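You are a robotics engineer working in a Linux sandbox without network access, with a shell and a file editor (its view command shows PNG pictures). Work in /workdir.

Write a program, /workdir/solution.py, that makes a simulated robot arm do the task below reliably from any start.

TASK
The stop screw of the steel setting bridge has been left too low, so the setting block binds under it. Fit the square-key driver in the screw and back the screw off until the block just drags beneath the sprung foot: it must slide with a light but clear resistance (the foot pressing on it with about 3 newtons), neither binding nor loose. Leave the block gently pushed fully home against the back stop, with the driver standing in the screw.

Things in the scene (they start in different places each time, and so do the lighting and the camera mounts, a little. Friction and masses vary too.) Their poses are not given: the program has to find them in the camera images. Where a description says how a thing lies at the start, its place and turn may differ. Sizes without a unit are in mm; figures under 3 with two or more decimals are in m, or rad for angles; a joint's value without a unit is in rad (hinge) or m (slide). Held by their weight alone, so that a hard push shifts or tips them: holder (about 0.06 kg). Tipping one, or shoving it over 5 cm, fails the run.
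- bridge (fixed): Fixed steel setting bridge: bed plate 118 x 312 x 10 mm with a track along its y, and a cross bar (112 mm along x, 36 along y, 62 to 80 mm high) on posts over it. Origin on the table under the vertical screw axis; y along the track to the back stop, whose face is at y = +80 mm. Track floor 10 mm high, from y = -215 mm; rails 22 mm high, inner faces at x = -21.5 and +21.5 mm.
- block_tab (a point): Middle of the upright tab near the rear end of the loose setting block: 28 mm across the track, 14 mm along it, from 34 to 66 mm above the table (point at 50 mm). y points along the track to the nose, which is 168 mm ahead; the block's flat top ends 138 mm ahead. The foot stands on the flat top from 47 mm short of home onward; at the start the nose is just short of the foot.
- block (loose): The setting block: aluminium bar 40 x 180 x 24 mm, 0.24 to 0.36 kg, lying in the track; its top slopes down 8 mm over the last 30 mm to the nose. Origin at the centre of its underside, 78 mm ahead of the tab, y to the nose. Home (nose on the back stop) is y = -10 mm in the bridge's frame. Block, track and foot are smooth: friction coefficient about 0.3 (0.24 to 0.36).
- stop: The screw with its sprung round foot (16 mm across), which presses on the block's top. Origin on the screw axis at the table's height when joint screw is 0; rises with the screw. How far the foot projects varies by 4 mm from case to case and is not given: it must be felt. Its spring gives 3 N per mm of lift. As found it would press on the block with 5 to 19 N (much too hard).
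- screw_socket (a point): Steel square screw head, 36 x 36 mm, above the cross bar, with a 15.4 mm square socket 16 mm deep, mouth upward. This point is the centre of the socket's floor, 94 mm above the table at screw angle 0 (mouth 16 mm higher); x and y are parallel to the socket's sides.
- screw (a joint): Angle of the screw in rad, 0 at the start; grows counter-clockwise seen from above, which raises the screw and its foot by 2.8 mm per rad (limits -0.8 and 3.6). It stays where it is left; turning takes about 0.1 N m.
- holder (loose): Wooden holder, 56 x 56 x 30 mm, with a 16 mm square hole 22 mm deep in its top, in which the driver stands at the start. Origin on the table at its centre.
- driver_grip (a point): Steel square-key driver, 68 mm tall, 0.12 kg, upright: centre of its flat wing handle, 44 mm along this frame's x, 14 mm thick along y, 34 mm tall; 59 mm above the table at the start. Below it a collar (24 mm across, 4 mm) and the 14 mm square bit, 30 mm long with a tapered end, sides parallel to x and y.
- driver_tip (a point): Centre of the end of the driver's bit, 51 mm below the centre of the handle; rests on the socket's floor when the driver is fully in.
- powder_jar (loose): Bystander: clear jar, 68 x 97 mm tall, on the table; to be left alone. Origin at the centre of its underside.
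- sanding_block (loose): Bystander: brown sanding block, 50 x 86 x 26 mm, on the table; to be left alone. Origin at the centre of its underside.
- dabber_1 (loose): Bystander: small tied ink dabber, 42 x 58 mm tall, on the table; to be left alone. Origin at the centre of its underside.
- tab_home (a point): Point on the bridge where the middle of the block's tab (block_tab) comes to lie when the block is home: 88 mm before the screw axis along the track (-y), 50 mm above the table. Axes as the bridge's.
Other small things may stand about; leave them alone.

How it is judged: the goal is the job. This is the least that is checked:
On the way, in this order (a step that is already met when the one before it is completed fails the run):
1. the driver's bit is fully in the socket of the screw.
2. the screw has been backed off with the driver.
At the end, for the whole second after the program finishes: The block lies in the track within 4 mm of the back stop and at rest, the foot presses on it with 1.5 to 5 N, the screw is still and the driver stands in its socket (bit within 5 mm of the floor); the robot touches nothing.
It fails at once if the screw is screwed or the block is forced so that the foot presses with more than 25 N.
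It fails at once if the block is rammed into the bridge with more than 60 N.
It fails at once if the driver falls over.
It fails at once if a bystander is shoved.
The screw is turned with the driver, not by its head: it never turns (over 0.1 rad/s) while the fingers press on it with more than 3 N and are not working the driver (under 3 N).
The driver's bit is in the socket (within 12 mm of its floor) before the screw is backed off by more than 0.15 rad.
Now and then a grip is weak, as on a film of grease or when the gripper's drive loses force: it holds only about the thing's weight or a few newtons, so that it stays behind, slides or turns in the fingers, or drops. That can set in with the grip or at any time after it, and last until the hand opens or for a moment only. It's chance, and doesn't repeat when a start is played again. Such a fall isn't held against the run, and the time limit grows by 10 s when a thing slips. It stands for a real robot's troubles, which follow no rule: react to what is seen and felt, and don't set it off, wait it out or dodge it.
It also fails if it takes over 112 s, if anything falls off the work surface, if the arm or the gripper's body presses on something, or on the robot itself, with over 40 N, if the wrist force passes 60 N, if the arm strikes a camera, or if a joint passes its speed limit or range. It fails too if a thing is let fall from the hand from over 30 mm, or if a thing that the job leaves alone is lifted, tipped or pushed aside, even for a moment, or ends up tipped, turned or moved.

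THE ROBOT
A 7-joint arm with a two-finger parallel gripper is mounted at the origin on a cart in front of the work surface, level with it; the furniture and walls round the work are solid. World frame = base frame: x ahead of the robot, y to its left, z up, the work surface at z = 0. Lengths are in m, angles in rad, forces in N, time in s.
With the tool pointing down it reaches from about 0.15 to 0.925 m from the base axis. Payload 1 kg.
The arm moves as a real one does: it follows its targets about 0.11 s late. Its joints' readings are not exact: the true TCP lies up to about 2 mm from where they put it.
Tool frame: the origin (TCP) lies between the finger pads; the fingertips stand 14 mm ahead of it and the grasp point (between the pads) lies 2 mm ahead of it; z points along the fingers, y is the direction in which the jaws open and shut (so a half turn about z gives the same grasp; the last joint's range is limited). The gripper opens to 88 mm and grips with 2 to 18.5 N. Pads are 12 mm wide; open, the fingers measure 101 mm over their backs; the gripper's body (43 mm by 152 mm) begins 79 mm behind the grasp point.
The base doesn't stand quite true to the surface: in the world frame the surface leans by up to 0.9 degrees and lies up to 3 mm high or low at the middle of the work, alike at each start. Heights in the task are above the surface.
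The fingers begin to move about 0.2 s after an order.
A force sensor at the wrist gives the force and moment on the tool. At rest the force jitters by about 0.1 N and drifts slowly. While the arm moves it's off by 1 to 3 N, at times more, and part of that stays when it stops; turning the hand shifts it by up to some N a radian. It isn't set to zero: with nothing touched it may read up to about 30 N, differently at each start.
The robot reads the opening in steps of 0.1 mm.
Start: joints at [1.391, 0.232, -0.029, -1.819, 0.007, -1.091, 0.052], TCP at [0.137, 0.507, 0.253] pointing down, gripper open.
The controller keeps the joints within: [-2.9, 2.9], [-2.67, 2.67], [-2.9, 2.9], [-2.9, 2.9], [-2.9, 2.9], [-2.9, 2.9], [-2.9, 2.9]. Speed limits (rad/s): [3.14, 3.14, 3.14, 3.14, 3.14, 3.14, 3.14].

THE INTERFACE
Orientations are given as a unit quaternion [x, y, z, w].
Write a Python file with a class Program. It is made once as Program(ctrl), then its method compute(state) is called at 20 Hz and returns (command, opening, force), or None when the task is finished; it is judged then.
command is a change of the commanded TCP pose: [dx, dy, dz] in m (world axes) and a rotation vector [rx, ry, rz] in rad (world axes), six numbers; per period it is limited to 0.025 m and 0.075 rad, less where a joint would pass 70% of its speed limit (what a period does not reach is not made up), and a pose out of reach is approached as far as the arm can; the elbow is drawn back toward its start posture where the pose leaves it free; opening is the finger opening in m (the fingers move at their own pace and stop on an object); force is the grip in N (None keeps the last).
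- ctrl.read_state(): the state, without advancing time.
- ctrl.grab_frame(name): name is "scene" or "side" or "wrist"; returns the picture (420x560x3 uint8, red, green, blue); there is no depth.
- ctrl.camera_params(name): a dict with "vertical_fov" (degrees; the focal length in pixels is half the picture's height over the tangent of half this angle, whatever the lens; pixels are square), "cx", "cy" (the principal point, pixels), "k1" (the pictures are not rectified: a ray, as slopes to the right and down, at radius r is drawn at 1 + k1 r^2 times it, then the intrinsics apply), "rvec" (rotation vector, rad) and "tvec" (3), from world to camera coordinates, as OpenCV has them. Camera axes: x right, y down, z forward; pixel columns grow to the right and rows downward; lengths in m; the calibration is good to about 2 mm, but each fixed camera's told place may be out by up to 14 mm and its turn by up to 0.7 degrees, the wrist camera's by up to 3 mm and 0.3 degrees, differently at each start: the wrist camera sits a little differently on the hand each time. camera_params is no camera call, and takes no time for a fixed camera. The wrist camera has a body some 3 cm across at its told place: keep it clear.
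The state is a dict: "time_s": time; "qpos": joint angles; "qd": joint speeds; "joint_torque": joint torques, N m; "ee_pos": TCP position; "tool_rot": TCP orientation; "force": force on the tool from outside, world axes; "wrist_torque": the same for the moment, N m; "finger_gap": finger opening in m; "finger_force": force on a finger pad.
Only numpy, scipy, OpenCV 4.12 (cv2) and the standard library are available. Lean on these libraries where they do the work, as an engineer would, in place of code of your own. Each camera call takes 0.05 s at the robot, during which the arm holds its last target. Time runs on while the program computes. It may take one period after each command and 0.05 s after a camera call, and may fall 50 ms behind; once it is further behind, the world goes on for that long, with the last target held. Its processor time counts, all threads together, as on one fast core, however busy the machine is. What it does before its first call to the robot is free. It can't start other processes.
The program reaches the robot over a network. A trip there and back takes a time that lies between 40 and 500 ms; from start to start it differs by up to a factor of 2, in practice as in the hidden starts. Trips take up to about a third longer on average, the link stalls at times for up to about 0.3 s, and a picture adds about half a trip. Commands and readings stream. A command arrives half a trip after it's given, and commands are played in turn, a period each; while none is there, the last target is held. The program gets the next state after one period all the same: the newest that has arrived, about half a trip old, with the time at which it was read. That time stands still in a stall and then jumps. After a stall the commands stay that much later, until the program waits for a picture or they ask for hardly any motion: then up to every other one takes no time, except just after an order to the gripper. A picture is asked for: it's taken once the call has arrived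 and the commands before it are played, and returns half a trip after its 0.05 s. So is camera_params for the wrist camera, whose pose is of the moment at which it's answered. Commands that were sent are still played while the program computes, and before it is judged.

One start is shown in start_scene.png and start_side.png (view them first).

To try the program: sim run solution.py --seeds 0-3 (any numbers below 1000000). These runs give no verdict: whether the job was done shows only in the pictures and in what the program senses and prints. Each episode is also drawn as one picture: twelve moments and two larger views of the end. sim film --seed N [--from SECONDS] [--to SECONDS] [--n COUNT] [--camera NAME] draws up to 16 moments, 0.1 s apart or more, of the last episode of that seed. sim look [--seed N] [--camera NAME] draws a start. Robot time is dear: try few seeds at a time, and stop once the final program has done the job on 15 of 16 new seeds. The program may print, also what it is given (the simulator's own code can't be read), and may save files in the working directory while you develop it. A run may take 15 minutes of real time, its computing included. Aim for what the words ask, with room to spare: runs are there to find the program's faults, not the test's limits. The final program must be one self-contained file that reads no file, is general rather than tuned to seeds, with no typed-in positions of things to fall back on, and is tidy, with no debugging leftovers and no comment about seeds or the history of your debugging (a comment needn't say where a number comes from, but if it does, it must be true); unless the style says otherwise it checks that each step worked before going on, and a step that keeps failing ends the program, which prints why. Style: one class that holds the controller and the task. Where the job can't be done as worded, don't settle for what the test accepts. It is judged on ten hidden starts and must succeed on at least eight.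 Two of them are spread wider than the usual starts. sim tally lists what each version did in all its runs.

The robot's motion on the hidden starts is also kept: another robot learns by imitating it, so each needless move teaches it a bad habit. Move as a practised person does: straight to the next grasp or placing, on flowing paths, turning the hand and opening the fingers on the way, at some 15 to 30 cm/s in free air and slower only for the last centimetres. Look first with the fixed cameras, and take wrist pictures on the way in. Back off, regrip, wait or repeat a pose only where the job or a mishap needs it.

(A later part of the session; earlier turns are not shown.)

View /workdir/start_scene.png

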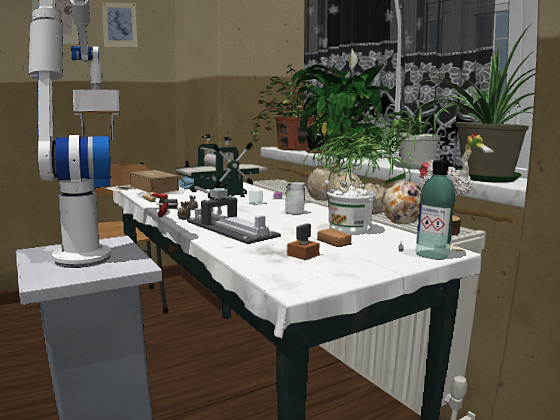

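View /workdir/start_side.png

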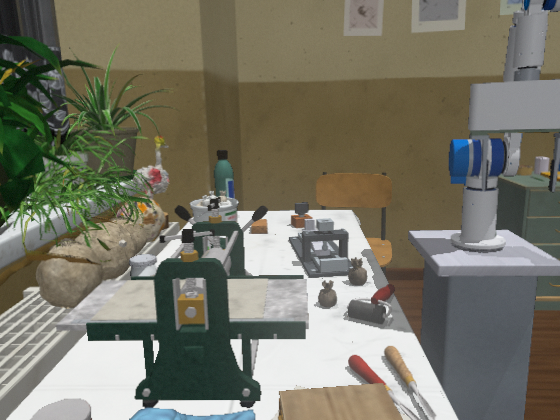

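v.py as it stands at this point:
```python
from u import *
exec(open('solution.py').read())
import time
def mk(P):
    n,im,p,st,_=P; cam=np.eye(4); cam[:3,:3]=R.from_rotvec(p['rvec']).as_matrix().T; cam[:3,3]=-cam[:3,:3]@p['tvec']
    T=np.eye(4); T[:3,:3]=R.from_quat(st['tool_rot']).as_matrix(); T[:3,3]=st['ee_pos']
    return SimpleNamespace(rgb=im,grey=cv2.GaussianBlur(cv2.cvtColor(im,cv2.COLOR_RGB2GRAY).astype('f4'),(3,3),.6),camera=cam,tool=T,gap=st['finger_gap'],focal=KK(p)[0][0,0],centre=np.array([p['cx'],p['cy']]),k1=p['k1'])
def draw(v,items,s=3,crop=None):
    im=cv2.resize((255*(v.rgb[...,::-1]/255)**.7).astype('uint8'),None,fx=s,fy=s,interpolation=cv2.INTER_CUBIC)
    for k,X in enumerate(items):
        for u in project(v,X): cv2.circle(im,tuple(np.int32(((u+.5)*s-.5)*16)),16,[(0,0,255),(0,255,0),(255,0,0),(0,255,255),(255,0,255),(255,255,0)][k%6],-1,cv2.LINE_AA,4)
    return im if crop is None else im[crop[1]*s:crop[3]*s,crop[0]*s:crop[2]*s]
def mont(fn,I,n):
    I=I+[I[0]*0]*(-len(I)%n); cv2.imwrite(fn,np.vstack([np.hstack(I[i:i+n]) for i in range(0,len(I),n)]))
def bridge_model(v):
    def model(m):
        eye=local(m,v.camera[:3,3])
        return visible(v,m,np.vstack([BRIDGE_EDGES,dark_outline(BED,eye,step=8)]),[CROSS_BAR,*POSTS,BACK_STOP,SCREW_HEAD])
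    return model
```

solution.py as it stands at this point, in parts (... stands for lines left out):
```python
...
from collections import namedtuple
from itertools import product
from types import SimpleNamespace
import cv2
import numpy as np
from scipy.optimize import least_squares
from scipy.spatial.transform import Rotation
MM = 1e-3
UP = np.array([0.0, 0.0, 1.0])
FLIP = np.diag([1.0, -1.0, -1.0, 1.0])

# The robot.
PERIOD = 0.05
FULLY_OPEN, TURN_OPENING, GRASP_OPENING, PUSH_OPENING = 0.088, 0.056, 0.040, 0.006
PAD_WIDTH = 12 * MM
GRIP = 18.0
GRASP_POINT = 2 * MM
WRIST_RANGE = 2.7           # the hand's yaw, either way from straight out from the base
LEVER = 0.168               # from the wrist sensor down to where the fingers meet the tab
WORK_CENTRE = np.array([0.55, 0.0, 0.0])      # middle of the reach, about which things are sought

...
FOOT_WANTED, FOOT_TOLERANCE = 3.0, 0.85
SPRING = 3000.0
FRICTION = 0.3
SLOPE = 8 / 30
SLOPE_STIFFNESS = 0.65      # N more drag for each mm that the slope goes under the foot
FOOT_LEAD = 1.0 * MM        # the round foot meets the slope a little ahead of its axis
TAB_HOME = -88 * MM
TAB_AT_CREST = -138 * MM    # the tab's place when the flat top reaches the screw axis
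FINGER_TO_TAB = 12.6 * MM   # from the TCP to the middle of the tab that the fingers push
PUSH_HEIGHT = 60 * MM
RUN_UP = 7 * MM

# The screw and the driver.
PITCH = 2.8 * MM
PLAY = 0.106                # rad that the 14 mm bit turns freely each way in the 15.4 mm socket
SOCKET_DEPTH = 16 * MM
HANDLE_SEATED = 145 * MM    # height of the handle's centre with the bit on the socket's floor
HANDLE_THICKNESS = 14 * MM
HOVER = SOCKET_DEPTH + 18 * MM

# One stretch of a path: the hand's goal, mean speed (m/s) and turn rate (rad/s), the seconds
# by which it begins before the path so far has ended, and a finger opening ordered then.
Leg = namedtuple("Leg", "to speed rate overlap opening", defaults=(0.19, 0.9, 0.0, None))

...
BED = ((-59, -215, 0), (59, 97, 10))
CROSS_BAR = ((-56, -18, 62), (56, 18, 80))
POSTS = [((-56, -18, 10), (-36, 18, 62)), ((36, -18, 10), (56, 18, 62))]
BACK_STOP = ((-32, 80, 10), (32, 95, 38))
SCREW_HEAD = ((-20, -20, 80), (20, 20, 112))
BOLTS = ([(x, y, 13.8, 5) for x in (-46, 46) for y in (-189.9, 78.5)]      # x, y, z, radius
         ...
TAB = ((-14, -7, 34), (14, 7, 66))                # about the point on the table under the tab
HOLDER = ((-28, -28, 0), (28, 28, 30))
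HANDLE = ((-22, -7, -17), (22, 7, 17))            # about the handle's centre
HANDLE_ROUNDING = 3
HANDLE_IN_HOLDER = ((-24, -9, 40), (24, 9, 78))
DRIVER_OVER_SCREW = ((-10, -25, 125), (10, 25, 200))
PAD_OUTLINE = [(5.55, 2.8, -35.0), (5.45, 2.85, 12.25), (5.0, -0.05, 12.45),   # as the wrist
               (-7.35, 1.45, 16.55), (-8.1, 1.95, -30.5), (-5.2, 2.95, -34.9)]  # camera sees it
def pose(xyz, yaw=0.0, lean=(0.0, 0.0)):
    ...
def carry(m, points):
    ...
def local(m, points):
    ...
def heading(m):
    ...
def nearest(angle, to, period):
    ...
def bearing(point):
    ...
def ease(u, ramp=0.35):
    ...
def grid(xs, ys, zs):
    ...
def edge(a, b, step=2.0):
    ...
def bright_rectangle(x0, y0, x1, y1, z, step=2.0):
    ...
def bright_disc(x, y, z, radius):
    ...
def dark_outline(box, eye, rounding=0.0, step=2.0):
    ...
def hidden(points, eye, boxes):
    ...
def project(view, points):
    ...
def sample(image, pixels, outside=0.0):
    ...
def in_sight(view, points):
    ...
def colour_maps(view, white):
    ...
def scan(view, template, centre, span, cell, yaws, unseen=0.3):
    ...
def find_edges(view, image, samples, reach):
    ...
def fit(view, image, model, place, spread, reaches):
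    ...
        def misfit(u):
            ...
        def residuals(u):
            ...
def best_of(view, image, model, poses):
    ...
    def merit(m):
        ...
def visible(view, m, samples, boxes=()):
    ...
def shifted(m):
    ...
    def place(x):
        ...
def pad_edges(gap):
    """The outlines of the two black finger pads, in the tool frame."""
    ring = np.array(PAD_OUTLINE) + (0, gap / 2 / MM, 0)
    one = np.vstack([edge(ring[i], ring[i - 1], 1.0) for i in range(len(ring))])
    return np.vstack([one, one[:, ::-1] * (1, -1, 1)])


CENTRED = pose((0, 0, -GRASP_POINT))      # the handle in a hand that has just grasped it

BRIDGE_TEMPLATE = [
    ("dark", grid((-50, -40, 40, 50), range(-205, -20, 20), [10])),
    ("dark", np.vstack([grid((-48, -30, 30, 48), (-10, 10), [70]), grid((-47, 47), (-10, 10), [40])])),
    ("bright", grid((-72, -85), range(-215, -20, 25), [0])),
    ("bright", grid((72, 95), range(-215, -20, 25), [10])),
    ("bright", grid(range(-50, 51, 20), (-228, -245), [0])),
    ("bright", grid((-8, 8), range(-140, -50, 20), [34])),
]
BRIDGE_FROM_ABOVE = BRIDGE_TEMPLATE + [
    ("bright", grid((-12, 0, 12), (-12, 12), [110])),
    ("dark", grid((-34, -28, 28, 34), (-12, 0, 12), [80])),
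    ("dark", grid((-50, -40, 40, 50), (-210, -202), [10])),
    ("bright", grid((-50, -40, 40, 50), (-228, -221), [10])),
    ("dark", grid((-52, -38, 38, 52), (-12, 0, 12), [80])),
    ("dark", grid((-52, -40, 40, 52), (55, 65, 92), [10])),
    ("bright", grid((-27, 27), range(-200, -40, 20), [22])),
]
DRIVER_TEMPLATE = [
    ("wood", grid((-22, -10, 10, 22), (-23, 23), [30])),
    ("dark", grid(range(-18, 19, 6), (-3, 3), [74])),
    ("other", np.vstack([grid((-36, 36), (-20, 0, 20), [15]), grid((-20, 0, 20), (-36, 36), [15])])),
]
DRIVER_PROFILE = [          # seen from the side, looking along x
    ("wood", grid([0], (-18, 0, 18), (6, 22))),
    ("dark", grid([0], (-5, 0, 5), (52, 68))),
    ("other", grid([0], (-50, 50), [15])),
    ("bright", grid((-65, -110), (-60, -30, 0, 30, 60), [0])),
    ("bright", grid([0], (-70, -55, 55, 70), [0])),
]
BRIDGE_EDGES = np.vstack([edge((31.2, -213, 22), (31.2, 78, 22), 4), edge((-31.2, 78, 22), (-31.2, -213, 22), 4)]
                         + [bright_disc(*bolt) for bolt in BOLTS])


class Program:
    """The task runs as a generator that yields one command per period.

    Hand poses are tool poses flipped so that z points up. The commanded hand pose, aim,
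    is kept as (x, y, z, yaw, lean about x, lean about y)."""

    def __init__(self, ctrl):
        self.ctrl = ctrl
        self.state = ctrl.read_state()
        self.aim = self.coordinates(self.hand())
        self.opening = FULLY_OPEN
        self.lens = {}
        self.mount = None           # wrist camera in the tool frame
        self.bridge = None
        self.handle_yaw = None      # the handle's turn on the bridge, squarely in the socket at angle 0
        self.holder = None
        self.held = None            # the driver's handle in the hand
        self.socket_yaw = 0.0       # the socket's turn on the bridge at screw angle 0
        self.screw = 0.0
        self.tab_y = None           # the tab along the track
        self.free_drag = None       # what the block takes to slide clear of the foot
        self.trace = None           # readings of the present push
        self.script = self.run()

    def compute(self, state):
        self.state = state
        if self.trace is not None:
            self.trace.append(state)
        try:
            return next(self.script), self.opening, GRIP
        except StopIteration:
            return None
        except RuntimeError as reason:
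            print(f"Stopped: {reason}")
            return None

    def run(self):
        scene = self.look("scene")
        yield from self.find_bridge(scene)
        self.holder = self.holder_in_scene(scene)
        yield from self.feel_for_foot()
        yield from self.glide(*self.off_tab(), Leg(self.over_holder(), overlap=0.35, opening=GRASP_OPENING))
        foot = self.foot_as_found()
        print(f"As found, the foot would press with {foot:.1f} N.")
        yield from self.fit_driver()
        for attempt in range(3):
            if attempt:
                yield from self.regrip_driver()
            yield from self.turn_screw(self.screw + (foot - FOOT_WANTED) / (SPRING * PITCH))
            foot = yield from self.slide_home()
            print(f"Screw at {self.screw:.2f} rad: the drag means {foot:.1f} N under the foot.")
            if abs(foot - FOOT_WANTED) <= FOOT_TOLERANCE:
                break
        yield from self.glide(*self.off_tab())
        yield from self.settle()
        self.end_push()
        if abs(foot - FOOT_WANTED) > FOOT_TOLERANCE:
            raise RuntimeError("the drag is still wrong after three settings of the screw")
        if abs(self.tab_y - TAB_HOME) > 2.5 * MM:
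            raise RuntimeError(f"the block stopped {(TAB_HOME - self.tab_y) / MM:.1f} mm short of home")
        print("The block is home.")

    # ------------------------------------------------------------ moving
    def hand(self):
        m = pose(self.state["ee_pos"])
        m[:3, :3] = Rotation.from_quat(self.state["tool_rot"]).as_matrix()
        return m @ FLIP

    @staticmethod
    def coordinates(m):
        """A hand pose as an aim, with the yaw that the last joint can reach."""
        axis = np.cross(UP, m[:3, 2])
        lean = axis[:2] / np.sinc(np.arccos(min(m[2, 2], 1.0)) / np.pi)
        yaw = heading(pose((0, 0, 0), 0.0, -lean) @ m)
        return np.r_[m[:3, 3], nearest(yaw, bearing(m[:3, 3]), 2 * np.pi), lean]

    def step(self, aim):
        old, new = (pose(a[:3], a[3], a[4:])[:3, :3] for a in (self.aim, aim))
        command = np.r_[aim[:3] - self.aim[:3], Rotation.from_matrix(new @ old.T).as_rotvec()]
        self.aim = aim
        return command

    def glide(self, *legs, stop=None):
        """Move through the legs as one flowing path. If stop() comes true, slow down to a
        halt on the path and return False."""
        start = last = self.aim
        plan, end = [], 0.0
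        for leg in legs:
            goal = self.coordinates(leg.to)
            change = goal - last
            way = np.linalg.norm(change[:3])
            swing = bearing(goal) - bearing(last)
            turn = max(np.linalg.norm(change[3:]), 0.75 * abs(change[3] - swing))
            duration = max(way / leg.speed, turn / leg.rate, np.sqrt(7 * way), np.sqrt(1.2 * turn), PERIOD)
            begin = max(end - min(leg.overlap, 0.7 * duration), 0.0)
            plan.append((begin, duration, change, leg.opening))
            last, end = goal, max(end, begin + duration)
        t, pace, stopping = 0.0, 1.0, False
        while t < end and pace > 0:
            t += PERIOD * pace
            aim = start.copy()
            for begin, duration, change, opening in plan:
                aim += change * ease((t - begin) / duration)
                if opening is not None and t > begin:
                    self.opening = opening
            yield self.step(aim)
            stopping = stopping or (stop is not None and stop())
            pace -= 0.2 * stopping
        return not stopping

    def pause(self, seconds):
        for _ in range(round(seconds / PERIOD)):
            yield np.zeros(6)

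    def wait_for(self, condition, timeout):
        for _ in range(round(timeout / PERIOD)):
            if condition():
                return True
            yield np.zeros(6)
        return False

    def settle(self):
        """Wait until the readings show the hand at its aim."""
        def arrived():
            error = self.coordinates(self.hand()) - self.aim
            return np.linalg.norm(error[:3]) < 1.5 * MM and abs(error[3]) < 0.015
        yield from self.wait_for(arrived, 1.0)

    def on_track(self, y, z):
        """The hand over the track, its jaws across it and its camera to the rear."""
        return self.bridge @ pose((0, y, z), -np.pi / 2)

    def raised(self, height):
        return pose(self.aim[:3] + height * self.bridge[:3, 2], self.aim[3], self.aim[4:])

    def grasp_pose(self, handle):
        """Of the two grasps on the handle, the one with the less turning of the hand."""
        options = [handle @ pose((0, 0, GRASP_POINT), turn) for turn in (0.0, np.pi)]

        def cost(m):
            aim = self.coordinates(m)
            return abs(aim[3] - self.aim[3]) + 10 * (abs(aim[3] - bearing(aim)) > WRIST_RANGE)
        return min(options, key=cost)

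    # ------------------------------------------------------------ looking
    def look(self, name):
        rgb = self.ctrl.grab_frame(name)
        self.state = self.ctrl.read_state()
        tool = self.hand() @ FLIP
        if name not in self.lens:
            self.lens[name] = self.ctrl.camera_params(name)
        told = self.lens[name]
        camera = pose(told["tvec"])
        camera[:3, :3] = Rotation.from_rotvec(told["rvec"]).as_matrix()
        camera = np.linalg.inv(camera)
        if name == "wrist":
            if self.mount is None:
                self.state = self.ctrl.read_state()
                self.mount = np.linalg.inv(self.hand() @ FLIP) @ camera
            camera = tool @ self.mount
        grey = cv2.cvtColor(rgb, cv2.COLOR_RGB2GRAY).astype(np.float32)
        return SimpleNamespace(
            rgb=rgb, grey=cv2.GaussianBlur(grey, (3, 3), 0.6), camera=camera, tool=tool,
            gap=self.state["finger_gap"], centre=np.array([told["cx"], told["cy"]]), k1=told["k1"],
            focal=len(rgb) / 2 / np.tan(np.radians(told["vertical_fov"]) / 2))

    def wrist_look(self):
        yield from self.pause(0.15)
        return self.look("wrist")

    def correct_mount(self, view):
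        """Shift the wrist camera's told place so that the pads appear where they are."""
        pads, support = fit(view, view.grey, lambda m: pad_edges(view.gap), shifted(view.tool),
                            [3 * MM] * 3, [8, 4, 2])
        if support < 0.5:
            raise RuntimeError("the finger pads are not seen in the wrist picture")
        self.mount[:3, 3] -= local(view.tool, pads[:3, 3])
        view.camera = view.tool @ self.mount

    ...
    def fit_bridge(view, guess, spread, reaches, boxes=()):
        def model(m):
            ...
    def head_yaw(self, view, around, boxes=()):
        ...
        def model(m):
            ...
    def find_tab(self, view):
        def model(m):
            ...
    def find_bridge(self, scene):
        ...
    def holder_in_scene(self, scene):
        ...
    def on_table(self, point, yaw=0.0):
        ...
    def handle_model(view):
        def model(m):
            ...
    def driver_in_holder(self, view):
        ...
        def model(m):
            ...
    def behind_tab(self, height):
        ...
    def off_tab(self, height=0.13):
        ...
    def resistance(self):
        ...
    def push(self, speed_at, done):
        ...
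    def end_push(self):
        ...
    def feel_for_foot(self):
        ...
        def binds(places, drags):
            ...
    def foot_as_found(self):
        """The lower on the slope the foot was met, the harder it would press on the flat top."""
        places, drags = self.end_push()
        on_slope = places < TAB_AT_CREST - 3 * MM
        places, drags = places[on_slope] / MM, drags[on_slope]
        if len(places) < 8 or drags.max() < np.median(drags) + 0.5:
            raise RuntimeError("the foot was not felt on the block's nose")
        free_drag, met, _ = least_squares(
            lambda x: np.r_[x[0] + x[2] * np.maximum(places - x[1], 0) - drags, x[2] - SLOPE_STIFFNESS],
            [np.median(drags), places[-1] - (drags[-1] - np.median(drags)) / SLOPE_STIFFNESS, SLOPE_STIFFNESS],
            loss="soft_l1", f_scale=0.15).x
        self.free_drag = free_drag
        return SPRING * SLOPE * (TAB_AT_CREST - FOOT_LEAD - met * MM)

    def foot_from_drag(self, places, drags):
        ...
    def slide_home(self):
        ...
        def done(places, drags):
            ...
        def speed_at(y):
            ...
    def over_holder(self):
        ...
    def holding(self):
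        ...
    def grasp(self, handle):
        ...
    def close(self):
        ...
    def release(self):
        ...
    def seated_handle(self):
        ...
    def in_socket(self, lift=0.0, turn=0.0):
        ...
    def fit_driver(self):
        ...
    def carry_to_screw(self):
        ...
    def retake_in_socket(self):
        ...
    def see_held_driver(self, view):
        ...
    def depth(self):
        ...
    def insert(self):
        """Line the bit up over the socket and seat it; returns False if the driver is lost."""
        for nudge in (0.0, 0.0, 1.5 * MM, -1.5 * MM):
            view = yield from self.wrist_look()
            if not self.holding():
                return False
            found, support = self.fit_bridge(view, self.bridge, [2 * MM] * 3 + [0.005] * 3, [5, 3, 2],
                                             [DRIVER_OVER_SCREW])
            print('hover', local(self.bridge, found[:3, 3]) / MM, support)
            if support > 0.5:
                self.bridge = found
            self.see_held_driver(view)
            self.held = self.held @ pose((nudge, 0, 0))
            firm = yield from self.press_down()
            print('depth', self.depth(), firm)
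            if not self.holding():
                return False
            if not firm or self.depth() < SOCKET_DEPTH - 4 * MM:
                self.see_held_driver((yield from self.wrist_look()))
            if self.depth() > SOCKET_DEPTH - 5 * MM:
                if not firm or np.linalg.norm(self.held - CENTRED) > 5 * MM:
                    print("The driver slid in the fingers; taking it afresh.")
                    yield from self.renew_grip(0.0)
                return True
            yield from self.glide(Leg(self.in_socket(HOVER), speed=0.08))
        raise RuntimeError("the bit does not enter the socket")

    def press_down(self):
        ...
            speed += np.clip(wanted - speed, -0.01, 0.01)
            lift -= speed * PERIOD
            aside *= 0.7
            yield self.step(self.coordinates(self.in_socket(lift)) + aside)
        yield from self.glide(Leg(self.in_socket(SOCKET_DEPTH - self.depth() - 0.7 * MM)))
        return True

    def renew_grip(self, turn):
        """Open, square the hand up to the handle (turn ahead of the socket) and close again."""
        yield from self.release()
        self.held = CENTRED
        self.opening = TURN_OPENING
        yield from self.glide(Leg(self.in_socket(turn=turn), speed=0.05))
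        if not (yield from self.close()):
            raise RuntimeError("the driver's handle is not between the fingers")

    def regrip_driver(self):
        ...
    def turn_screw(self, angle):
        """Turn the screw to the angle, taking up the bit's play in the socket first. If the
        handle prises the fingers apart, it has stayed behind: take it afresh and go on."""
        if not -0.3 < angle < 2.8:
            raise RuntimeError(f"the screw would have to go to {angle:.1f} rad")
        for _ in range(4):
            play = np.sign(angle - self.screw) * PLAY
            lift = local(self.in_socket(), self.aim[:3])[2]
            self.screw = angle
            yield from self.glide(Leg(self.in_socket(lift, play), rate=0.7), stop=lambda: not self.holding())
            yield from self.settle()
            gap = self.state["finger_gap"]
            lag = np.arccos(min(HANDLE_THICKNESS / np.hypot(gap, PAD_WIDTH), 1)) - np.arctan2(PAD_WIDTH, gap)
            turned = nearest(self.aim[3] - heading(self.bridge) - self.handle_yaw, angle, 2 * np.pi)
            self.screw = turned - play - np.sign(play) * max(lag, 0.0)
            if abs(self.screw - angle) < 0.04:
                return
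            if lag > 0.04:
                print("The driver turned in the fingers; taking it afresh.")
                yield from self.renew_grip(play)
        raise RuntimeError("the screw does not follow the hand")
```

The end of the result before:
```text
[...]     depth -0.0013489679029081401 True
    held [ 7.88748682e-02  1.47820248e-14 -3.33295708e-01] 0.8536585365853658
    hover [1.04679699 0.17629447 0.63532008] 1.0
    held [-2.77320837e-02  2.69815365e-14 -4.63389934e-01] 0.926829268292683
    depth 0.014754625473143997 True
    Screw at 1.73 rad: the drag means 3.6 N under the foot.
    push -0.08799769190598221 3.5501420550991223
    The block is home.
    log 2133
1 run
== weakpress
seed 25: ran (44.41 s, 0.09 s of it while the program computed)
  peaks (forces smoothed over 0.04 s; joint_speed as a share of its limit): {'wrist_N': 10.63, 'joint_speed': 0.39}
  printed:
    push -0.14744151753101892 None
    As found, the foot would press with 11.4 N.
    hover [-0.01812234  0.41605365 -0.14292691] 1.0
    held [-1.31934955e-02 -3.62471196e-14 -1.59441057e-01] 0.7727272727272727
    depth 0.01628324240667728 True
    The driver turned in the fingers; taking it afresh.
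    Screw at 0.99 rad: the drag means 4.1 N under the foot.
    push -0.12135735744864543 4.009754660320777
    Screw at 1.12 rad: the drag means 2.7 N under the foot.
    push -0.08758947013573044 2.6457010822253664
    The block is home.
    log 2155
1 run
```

```bash
cd /workdir; cat > t10.py <<'E'
from v import *
import sys
pp=[]
for f in sys.argv[1:]:
    L,V,T,b=pickle.load(open('d/r_%s.pkl'%f,'rb'))
    K=[l for l in L if any(k in l['tag'] for k in('turn_screw','release','close')) and l['time_s']>19]
    t=np.arange(len(K))*.05; F=col(K,'force')-L[300]['force']; M=col(K,'wrist_torque')-K[3]['wrist_torque']; a=col(K,'aim')
    yaw=np.array([heading(pose((0,0,0))@np.pad(R.from_quat(q).as_matrix(),(0,1))) for q in col(K,'tool_rot')])-heading(b)+np.pi/2
    pp+=[('F, Mz*50',t,np.c_[F,M[:,2]*50]),('yaw, gap-14, ff/10, x y z-147 /2',t,np.c_[yaw,np.clip(col(K,'finger_gap')*1000-14,-1,3),col(K,'finger_force')/10,(local(b,col(K,'ee_pos'))*1000-[0,0,147])/2])]
plot('m0.png',pp,H=300)
E
python t10.py 2087 2155 2065
```

View /workdir/m0.png

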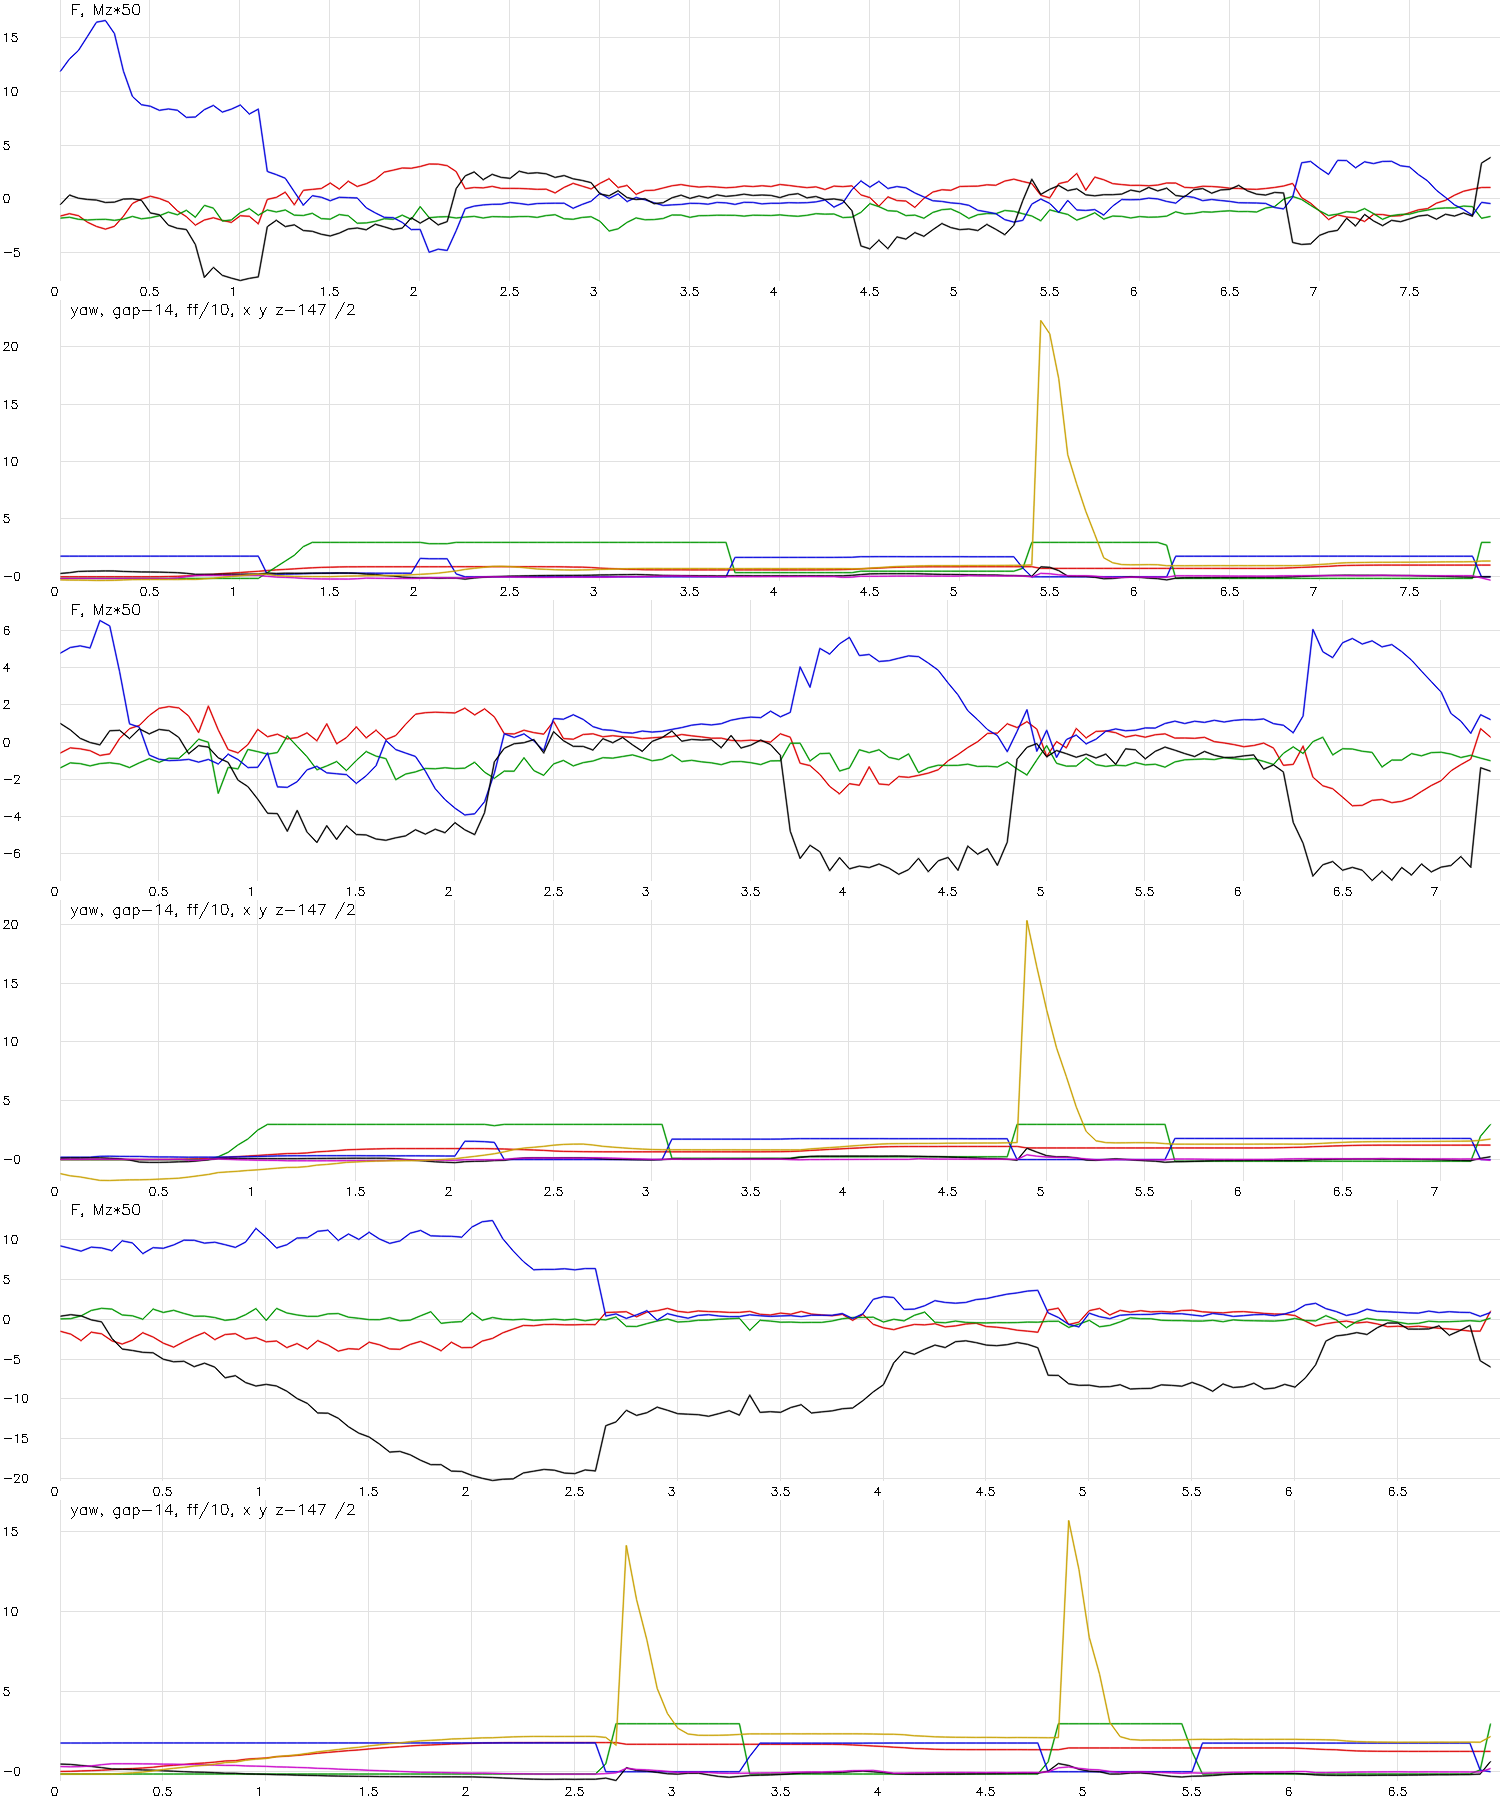

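```bash
cd /workdir; python - <<'E'
import re
s=open('solution.py').read()
s=re.sub(r"\n *print\('[a-z]+',.*","",s)
s=s.replace("PAD_WIDTH = 12 * MM","PAD_BEARING = 6 * MM        # the width over which the soft pads bear on a twisted handle").replace("PAD_WIDTH","PAD_BEARING")
s=s.replace("HANDLE_THICKNESS = 14 * MM","HANDLE_THICKNESS = 13.9 * MM    # as the gripped opening reads")
s=s.replace('''    def renew_grip(self, turn):
        """Open, square the hand up to the handle (turn ahead of the socket) and close again."""''','''    def renew_grip(self):
        """Open, square the hand up to the socket and close on the handle again."""''').replace("self.in_socket(turn=turn), speed","self.in_socket(), speed").replace("renew_grip(0.0)","renew_grip()").replace("renew_grip(play)","renew_grip()")
a=s.index("    def look(self, name):"); b=s.index("    def correct_mount")
s=s[:a]+'''    def told_pose(self, name):
        camera = pose(self.lens[name]["tvec"])
        camera[:3, :3] = Rotation.from_rotvec(self.lens[name]["rvec"]).as_matrix()
        return np.linalg.inv(camera)

    def look(self, name):
        rgb = self.ctrl.grab_frame(name)
        self.state = self.ctrl.read_state()
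        tool, lens = self.hand() @ FLIP, self.lens[name]
        grey = cv2.cvtColor(rgb, cv2.COLOR_RGB2GRAY).astype(np.float32)
        return SimpleNamespace(
            rgb=rgb, grey=cv2.GaussianBlur(grey, (3, 3), 0.6), tool=tool, gap=self.state["finger_gap"],
            camera=tool @ self.mount if name == "wrist" else self.told_pose(name),
            centre=np.array([lens["cx"], lens["cy"]]), k1=lens["k1"],
            focal=len(rgb) / 2 / np.tan(np.radians(lens["vertical_fov"]) / 2))

    def wrist_look(self):
        """A wrist picture with the hand at rest. If the hand stays off its aim, the
        controller has cut a command short, and the aim is taken from the readings."""
        yield from self.pause(0.15)
        view = self.look("wrist")
        if not self.arrived():
            if not (yield from self.wait_for(self.arrived, 1.0)):
                self.aim = self.coordinates(self.hand())
            view = self.look("wrist")
        return view

'''+s[b:]
a=s.index("    def settle(self):"); b=s.index("    def on_track")
s=s[:a]+'''    def arrived(self):
        error = self.coordinates(self.hand()) - self.aim
        return np.linalg.norm(error[:3]) < 2.5 * MM and abs(error[3]) < 0.015

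'''+s[b:]
s=s.replace("        yield from self.settle()\n        self.end_push()","        self.end_push()").replace("yield from self.settle()","yield from self.wait_for(self.arrived, 1.2)")
s=s.replace('''        self.lens = {}
        self.mount = None           # wrist camera in the tool frame
''','''        self.lens = {name: ctrl.camera_params(name) for name in ("scene", "wrist")}
        self.mount = np.linalg.inv(self.hand() @ FLIP) @ self.told_pose("wrist")
''')
open('solution.py','w').write(s)
t=open('tail.txt').read()
t=t.replace("            if r is None: pickle","            if r is None: s.V.append(_P.look(s,'scene')); pickle")
open('tail.txt','w').write(t)
E
cat solution.py tail.txt > dev.py; mkdir -p old; mv d/r_* old/; sim run dev.py --seeds 100-111 | grep -v drawn; sim tally | tail -2
```

```text
seed 100: ran (33.01 s, 0.11 s of it while the program computed)
  peaks (forces smoothed over 0.04 s; joint_speed as a share of its limit): {'wrist_N': 10.49, 'joint_speed': 0.38}
  printed:
    push -0.14359915089729294 None
    As found, the foot would press with 7.4 N.
    Screw at 0.52 rad: the drag means 2.9 N under the foot.
    push -0.08791231417627403 3.0324409039990043
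    The block is home.
    log 2224
seed 101: ran (32.43 s, 0.15 s of it while the program computed)
  peaks (forces smoothed over 0.04 s; joint_speed as a share of its limit): {'wrist_N': 9.71, 'joint_speed': 0.38}
  printed:
    push -0.14206404404325024 None
    As found, the foot would press with 7.7 N.
    Screw at 0.56 rad: the drag means 2.8 N under the foot.
    push -0.08821998115998704 2.8359438855214654
    The block is home.
    log 2226
seed 102: ran (34.42 s, 0.1 s of it while the program computed)
  peaks (forces smoothed over 0.04 s; joint_speed as a share of its limit): {'wrist_N': 15.49, 'joint_speed': 0.54}
  printed:
    push -0.14410475353143792 None
    As found, the foot would press with 8.6 N.
    Screw at 0.67 rad: the drag means 2.8 N under the foot.
    push -0.0880859373611602 2.759983860878129
    The block is home.
    log 2225
seed 103: ran (33.88 s, 0.16 s of it while the program computed)
  peaks (forces smoothed over 0.04 s; joint_speed as a share of its limit): {'wrist_N': 15.5, 'joint_speed': 0.53}
  printed:
    push -0.15328648428214386 None
    As found, the foot would press with 16.4 N.
    Screw at 1.60 rad: the drag means 2.4 N under the foot.
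    push -0.08846962943377695 2.304849140302216
    The block is home.
    log 2228
seed 104: ran (32.04 s, 0.15 s of it while the program computed)
  peaks (forces smoothed over 0.04 s; joint_speed as a share of its limit): {'wrist_N': 10.36, 'joint_speed': 0.48}
  printed:
    push -0.14134804801814377 None
    As found, the foot would press with 5.5 N.
    Screw at 0.30 rad: the drag means 2.9 N under the foot.
    push -0.08836560119031026 2.934379744318243
    The block is home.
    log 2259
seed 105: ran (36.78 s, 0.11 s of it while the program computed)
  peaks (forces smoothed over 0.04 s; joint_speed as a share of its limit): {'wrist_N': 12.94, 'joint_speed': 0.53}
  printed:
    push -0.15177829509455026 None
    As found, the foot would press with 13.9 N.
    Screw at 1.29 rad: the drag means 3.5 N under the foot.
    push -0.08790460626143383 3.503317254702417
    The block is home.
    log 2262
seed 106: ran (33.37 s, 0.09 s of it while the program computed)
  peaks (forces smoothed over 0.04 s; joint_speed as a share of its limit): {'wrist_N': 11.88, 'joint_speed': 0.59}
  printed:
    push -0.15731503459767912 None
    As found, the foot would press with 17.7 N.
    Screw at 1.75 rad: the drag means 3.3 N under the foot.
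    push -0.0880187862137196 3.2508452363374634
    The block is home.
    log 2265
seed 107: ran (42.8 s, 0.15 s of it while the program computed)
  peaks (forces smoothed over 0.04 s; joint_speed as a share of its limit): {'wrist_N': 12.92, 'joint_speed': 0.47}
  printed:
    push -0.14401899924130063 None
    As found, the foot would press with 7.9 N.
    Screw at 0.59 rad: the drag means 4.7 N under the foot.
    push -0.12138066939807071 4.509416073345881
    Screw at 0.79 rad: the drag means 2.7 N under the foot.
    push -0.08781911394382799 2.723180882776056
    The block is home.
    log 2283
seed 108: ran (8.72 s, 0.17 s of it while the program computed)
  peaks (forces smoothed over 0.04 s; joint_speed as a share of its limit): {'wrist_N': 0.34, 'joint_speed': 0.25}
  printed:
    Stopped: the bridge does not match in the wrist picture
    log 2291
seed 109: ran (33.74 s, 0.1 s of it while the program computed)
  peaks (forces smoothed over 0.04 s; joint_speed as a share of its limit): {'wrist_N': 12.39, 'joint_speed': 0.37}
  printed:
    push -0.13938726005949265 None
    As found, the foot would press with 6.6 N.
    Screw at 0.43 rad: the drag means 3.2 N under the foot.
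    push -0.08777215751244255 3.0528264988235794
    The block is home.
    log 2299
seed 110: ran (34.86 s, 0.1 s of it while the program computed)
  peaks (forces smoothed over 0.04 s; joint_speed as a share of its limit): {'wrist_N': 12.66, 'joint_speed': 0.41}
  printed:
    push -0.15078287301852464 None
    As found, the foot would press with 13.2 N.
    Screw at 1.21 rad: the drag means 3.4 N under the foot.
    push -0.08778795991017822 3.4671595731407554
    The block is home.
    log 2308
seed 111: ran (32.44 s, 0.09 s of it while the program computed)
  peaks (forces smoothed over 0.04 s; joint_speed as a share of its limit): {'wrist_N': 13.38, 'joint_speed': 0.47}
  printed:
    push -0.13985042293493227 None
    As found, the foot would press with 5.8 N.
    Screw at 0.33 rad: the drag means 3.5 N under the foot.
    push -0.08766769010760926 3.429042911986093
    The block is home.
    log 2316
12 run
version 12, dev.py: 12 runs, on seeds 100-111; peak wrist force 16 N, highest fall 0 mm, largest shift of a thing to be left alone 1 mm
The program as it stands hasn't run.
```

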